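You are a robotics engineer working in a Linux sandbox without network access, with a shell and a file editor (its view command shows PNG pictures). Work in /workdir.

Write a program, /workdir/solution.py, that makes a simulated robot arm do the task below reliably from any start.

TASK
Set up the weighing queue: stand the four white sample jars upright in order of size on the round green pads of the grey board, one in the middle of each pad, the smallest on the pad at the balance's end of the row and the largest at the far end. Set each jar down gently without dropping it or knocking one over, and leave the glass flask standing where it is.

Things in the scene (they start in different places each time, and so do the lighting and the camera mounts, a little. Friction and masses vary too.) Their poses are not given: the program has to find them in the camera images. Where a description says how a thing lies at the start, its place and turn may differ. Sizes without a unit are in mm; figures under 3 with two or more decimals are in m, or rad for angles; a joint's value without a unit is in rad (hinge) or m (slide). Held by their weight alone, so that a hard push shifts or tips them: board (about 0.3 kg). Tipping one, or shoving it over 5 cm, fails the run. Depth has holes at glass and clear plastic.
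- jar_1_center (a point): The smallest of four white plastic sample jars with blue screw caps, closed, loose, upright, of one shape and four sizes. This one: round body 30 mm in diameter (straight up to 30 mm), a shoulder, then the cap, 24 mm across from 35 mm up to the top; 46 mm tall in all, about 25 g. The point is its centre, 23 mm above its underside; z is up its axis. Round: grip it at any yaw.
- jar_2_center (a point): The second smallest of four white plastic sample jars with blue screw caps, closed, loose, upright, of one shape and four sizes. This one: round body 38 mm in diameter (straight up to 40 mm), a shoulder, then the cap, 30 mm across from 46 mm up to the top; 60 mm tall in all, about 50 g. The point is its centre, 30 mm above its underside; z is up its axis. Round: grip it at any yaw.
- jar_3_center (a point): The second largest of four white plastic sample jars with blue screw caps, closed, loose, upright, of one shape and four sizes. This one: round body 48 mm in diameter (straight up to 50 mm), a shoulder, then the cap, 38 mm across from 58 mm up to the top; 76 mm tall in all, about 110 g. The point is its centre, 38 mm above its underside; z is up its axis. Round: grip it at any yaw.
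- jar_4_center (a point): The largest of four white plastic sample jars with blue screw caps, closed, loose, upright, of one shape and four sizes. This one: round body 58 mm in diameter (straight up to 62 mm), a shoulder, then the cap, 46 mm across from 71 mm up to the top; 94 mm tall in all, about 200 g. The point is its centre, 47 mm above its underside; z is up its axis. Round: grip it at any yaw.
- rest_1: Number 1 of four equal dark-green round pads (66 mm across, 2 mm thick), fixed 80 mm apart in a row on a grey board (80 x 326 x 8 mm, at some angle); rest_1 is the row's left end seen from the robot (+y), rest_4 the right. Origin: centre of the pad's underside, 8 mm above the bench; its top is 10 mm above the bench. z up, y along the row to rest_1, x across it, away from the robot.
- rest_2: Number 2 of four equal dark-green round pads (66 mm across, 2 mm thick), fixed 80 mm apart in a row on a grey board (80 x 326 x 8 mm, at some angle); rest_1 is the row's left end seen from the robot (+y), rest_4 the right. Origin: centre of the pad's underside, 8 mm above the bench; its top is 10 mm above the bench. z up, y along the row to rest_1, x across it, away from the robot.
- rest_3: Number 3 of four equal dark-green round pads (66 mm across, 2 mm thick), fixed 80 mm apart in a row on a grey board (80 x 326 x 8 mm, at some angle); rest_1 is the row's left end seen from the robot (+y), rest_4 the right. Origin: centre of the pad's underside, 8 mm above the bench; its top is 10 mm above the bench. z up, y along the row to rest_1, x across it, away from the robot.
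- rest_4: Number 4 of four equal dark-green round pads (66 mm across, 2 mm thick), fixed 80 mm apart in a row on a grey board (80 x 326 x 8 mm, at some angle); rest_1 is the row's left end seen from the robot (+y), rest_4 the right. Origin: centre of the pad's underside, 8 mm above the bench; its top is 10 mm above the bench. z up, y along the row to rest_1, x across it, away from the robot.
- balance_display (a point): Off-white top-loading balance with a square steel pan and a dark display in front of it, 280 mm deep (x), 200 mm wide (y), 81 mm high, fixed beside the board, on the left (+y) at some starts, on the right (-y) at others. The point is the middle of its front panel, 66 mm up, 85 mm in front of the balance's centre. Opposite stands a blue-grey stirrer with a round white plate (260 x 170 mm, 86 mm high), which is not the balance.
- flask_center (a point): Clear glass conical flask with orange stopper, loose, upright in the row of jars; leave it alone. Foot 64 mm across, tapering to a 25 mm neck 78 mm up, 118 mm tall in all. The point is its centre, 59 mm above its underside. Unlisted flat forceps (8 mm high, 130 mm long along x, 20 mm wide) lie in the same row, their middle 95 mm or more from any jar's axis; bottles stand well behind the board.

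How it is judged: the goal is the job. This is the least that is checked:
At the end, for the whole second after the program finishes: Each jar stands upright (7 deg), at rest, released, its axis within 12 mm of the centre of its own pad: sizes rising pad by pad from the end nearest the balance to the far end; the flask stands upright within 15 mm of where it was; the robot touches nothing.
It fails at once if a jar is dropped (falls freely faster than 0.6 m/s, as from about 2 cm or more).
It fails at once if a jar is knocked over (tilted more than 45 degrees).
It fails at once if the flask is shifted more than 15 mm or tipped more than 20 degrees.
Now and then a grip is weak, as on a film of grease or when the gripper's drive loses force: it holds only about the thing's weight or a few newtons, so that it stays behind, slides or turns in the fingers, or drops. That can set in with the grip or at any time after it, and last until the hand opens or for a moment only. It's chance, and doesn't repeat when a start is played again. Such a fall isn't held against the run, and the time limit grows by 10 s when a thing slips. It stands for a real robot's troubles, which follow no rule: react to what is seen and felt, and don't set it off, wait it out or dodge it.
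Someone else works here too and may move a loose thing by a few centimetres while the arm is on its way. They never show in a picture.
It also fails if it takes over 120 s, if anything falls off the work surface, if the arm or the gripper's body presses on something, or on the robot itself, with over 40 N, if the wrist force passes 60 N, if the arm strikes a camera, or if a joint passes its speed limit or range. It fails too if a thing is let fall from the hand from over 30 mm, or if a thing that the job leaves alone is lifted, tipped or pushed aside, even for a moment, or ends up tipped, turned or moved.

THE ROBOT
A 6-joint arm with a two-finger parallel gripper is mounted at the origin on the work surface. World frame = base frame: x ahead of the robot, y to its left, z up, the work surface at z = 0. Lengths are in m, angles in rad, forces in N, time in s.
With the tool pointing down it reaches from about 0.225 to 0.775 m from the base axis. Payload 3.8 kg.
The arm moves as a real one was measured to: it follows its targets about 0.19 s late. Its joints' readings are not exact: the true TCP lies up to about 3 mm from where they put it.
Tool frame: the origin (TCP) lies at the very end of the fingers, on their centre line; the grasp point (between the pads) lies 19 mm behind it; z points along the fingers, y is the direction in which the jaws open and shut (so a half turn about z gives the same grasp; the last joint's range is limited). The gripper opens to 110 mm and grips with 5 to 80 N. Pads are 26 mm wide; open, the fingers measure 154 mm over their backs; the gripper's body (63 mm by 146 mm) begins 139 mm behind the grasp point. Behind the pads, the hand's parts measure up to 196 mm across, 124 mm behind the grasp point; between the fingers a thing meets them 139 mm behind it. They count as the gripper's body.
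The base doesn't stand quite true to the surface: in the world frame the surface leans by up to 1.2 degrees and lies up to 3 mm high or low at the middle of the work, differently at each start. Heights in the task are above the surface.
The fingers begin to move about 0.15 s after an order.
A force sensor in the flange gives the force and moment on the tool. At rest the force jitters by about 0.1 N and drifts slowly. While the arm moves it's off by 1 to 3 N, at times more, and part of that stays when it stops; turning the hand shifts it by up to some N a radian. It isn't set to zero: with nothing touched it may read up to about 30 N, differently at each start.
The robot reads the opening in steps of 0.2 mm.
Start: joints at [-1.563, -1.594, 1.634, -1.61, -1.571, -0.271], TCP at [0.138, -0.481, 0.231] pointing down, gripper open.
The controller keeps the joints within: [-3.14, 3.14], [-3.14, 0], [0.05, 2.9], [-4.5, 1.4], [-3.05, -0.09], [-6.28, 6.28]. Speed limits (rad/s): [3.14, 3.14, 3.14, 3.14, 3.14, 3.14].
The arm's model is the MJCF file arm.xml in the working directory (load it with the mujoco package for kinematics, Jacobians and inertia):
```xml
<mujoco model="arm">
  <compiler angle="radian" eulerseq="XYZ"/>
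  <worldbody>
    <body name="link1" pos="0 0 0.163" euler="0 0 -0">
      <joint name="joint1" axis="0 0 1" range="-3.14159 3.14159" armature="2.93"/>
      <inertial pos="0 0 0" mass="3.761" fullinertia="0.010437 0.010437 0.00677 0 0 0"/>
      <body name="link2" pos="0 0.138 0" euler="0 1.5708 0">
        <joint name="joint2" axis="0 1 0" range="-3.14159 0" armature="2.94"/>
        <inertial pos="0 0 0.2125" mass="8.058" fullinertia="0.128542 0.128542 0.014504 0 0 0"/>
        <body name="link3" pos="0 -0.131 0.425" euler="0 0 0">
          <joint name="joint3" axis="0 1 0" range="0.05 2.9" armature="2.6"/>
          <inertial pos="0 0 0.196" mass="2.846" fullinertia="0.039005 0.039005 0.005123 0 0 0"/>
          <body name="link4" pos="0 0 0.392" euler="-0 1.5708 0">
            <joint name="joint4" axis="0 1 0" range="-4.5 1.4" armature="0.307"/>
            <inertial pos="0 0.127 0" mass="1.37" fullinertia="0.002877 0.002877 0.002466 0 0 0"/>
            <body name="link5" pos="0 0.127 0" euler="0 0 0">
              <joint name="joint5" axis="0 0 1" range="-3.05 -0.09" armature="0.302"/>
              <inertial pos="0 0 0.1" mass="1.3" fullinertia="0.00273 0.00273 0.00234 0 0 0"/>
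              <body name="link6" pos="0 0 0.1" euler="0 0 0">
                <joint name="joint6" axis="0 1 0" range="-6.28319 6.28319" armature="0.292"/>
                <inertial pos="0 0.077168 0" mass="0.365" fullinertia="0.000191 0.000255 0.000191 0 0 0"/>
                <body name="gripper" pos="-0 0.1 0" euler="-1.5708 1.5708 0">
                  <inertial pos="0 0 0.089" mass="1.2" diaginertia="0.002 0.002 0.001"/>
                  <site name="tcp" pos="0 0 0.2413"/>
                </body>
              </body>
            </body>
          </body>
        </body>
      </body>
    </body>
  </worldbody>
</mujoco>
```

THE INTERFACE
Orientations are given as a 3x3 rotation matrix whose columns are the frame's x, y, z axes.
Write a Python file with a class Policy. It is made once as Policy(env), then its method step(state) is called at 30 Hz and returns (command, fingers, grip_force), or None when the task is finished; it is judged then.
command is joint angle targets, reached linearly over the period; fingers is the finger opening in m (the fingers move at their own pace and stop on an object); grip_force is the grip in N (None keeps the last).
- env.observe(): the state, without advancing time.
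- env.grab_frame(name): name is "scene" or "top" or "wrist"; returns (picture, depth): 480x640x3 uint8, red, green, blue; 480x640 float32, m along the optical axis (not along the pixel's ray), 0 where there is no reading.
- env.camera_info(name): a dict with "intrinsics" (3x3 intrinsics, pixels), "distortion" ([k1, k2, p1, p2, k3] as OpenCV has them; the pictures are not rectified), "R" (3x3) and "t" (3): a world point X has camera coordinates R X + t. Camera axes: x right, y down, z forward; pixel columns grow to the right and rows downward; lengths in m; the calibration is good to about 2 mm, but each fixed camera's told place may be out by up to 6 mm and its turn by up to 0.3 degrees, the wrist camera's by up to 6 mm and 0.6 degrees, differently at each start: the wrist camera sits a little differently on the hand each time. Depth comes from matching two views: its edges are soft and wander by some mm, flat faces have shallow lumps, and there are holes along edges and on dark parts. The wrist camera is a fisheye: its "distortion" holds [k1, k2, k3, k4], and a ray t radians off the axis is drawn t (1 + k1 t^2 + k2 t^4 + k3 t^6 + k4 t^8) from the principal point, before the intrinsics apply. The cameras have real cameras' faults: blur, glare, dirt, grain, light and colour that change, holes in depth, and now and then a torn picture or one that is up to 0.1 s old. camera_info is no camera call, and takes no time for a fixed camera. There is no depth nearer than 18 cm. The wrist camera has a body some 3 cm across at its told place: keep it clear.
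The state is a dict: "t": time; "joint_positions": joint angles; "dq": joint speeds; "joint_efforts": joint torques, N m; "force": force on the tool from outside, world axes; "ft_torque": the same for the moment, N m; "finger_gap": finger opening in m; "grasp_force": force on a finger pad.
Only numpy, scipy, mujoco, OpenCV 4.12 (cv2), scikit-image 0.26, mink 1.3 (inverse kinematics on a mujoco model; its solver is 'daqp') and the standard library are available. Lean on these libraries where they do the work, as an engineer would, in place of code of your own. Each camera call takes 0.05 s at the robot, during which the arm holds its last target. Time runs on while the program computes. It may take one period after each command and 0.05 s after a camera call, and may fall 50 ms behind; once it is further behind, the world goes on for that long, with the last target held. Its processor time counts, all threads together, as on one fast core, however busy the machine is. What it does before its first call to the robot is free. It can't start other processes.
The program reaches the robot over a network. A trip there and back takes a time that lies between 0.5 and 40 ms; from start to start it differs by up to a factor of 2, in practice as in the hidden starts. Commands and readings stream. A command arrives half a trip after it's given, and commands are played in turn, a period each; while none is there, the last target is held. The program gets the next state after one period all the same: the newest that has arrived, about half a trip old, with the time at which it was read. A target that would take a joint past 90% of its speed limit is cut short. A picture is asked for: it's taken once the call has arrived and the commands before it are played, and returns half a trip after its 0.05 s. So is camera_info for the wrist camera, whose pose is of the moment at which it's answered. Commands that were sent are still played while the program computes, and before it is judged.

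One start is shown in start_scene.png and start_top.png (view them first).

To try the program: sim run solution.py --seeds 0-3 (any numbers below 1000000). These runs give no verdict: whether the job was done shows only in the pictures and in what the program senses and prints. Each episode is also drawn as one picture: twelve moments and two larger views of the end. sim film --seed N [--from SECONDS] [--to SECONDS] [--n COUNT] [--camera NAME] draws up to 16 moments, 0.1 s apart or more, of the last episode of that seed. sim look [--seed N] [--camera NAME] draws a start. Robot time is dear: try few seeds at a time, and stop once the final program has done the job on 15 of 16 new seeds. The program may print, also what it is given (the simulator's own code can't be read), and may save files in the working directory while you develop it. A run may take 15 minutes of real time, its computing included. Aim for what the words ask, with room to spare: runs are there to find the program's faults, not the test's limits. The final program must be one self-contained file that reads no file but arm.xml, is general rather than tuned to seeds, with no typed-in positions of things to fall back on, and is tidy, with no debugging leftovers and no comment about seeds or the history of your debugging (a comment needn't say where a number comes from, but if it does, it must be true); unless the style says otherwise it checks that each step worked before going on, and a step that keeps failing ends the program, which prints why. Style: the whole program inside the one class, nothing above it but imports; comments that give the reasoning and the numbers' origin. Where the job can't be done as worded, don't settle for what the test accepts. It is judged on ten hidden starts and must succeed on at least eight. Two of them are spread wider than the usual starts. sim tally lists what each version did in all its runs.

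View /workdir/start_scene.png

View /workdir/start_top.png

```bash
cd /workdir; ls -la; sim --help; sim run --help; sim look --help; sim film --help; nproc
```

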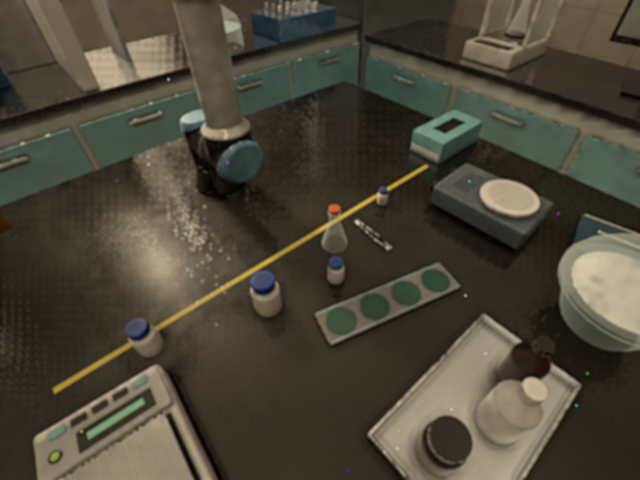

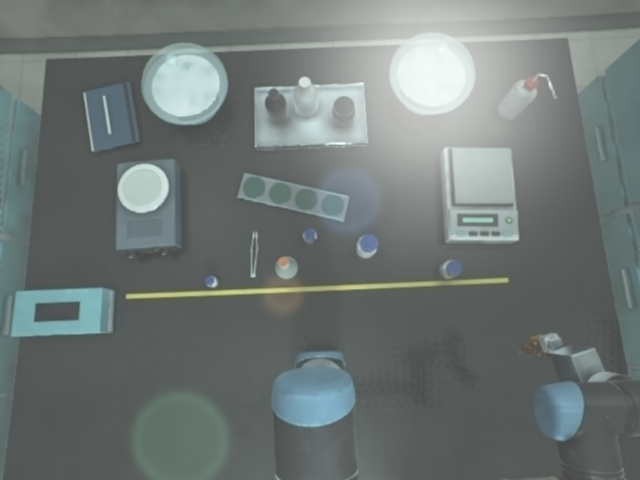

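```text
total 696
drwxr-xr-x  3 agent agent   4096 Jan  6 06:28 .
drwxr-xr-x 23 root  root    4096 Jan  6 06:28 ..
-rw-r--r--  1 agent agent   1907 Jan  1  1970 arm.xml
drwxr-xr-x  2 agent agent   4096 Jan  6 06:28 pics
-rw-r--r--  1 agent agent 422063 Jan  1  1970 start_scene.png
-rw-r--r--  1 agent agent 269145 Jan  1  1970 start_top.png
usage: sim [-h] {run,look,film,tally} ...

positional arguments:
  {run,look,film,tally}

options:
  -h, --help            show this help message and exit
usage: sim run [-h] [--seeds SEEDS] [--film] program

positional arguments:
  program

options:
  -h, --help     show this help message and exit
  --seeds SEEDS
  --film
usage: sim look [-h] [--seed SEED] [--camera CAMERA]

options:
  -h, --help       show this help message and exit
  --seed SEED
  --camera CAMERA
usage: sim film [-h] [--seed SEED] [--from START] [--to STOP] [--n N]
                [--camera CAMERA]

options:
  -h, --help       show this help message and exit
  --seed SEED
  --from START
  --to STOP
  --n N
  --camera CAMERA
4
```

```bash
cd /workdir; mkdir -p data; cat > probe.py <<'E'
import numpy as np, pickle, time, os
class Policy:
    def __init__(s, env):
        s.env=env
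    def step(s, st):
        out={'st':st}
        for n in ('top','scene','wrist'):
            out[n]=[s.env.grab_frame(n) for _ in range(3)]
            out[n+'_i']=s.env.camera_info(n)
        print(st, s.env.observe()['t'])
        k=len(os.listdir('data'))
        pickle.dump(out,open(f'data/p{k}.pkl','wb'))
        for n in ('top','scene','wrist'): print(n,out[n+'_i'])
        return None
E
sim run probe.py --seeds 0-1; ls data pics
```

```text
seed 0: ran (1.92 s)
  peaks (forces smoothed over 0.04 s; joint_speed as a share of its limit): {'wrist_N': 0.03, 'joint_speed': 0.0}
  printed:
    {'t': 0.0, 'joint_positions': array([-1.563324, -1.59432 ,  1.63386 , -1.610292, -1.5708  , -0.27138 ]), 'dq': array([ 1.13714550e-03, -7.80277415e-04, -2.59717023e-03, -8.20854882e-04,
           -2.14020915e-03, -8.00950853e-05]), 'joint_efforts': array([-1.61320201e-01, -2.29021238e+01, -2.46070441e+01, -2.85273544e+00,
           -5.63086059e-03,  3.62729929e-03]), 'force': array([  3.90547851,   7.39964331, -12.38759652]), 'ft_torque': array([ 0.25016266, -0.25411922, -0.07236272]), 'grasp_force': 0.0, 'finger_gap': 0.110504} 0.6083
    top {'intrinsics': array([[427.70666667,   0.        , 319.5       ],
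           [  0.        , 427.70666667, 239.5       ],
           [  0.        ,   0.        ,   1.        ]]), 'distortion': array([-0.05,  0.06,  0.  ,  0.  ,  0.  ]), 'R': array([[-0.02553443, -0.99958553, -0.01329508],
           [-0.97790836,  0.02773638, -0.20718574],
           [ 0.20746863,  0.007711  , -0.97821128]]), 't': array([0.00149034, 0.50356844, 1.11255522])}
    scene {'intrinsics': array([[334.        ,   0.        , 330.64285714],
           [  0.        , 334.        , 248.07142857],
           [  0.        ,   0.        ,   1.        ]]), 'distortion': array([-0.0295,  0.    ,  0.    ,  0.    ,  0.    ]), 'R': array([[ 0.63470112,  0.77268606,  0.01052314],
           [ 0.56858598, -0.45774023, -0.68350849],
           [-0.52332062,  0.43980692, -0.7298667 ]]), 't': array([-0.31086845, -0.2286153 ,  1.05247584])}
    wrist {'intrinsics': array([[172.96666667,   0.        , 319.5       ],
           [  0.        , 172.96666667, 239.5       ],
           [  0.        ,   0.        ,   1.        ]]), 'distortion': array([ 0.1158, -0.0274,  0.    ,  0.    ]), 'R': array([[-9.61087873e-01, -2.76241797e-01, -7.54898320e-04],
           [-2.68862472e-01,  9.34779618e-01,  2.32163815e-01],
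           [-6.34276859e-02,  2.23332791e-01, -9.72676407e-01]]), 't': array([0.00222027, 0.45652092, 0.57419215])}
seed 1: ran (1.87 s)
  peaks (forces smoothed over 0.04 s; joint_speed as a share of its limit): {'wrist_N': 0.03, 'joint_speed': 0.0}
  printed:
    {'t': 0.0, 'joint_positions': array([-1.563288, -1.594284,  1.633812, -1.610328, -1.570788, -0.271284]), 'dq': array([-0.00057888,  0.00050433, -0.00158649, -0.00075515,  0.00269195,
            0.00202391]), 'joint_efforts': array([ 4.24872164e-01, -2.34334574e+01, -2.45594324e+01, -2.81954157e+00,
            4.69123071e-02,  8.42248890e-03]), 'force': array([ 1.07245463, -7.13036183, -3.19636162]), 'ft_torque': array([-0.08447893, -0.00035663, -0.01939082]), 'grasp_force': 0.0, 'finger_gap': 0.110504} 0.575
    top {'intrinsics': array([[427.70666667,   0.        , 319.5       ],
           [  0.        , 427.70666667, 239.5       ],
           [  0.        ,   0.        ,   1.        ]]), 'distortion': array([-0.05,  0.06,  0.  ,  0.  ,  0.  ]), 'R': array([[-4.02094121e-02, -9.99161044e-01, -7.77246067e-03],
           [-9.79093812e-01,  4.09517612e-02, -1.99244225e-01],
           [ 1.99395364e-01, -4.01524997e-04, -9.79919041e-01]]), 't': array([0.02417177, 0.50022509, 1.1379312 ])}
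    scene {'intrinsics': array([[334.        ,   0.        , 330.64285714],
           [  0.        , 334.        , 248.07142857],
           [  0.        ,   0.        ,   1.        ]]), 'distortion': array([-0.0295,  0.    ,  0.    ,  0.    ,  0.    ]), 'R': array([[ 0.66300781,  0.74859873, -0.00453791],
           [ 0.51388089, -0.45951768, -0.72441006],
           [-0.5443777 ,  0.47795758, -0.68935439]]), 't': array([-0.33213319, -0.200185  ,  1.04170666])}
    wrist {'intrinsics': array([[172.96666667,   0.        , 319.5       ],
           [  0.        , 172.96666667, 239.5       ],
           [  0.        ,   0.        ,   1.        ]]), 'distortion': array([ 0.1158, -0.0274,  0.    ,  0.    ]), 'R': array([[-9.61087896e-01, -2.76241718e-01, -7.54867019e-04],
           [-2.68862389e-01,  9.34779643e-01,  2.32163811e-01],
           [-6.34276959e-02,  2.23332784e-01, -9.72676408e-01]]), 't': array([0.00221962, 0.45652115, 0.5741911 ])}
2 run
data:
p0.pkl
p1.pkl

pics:
```

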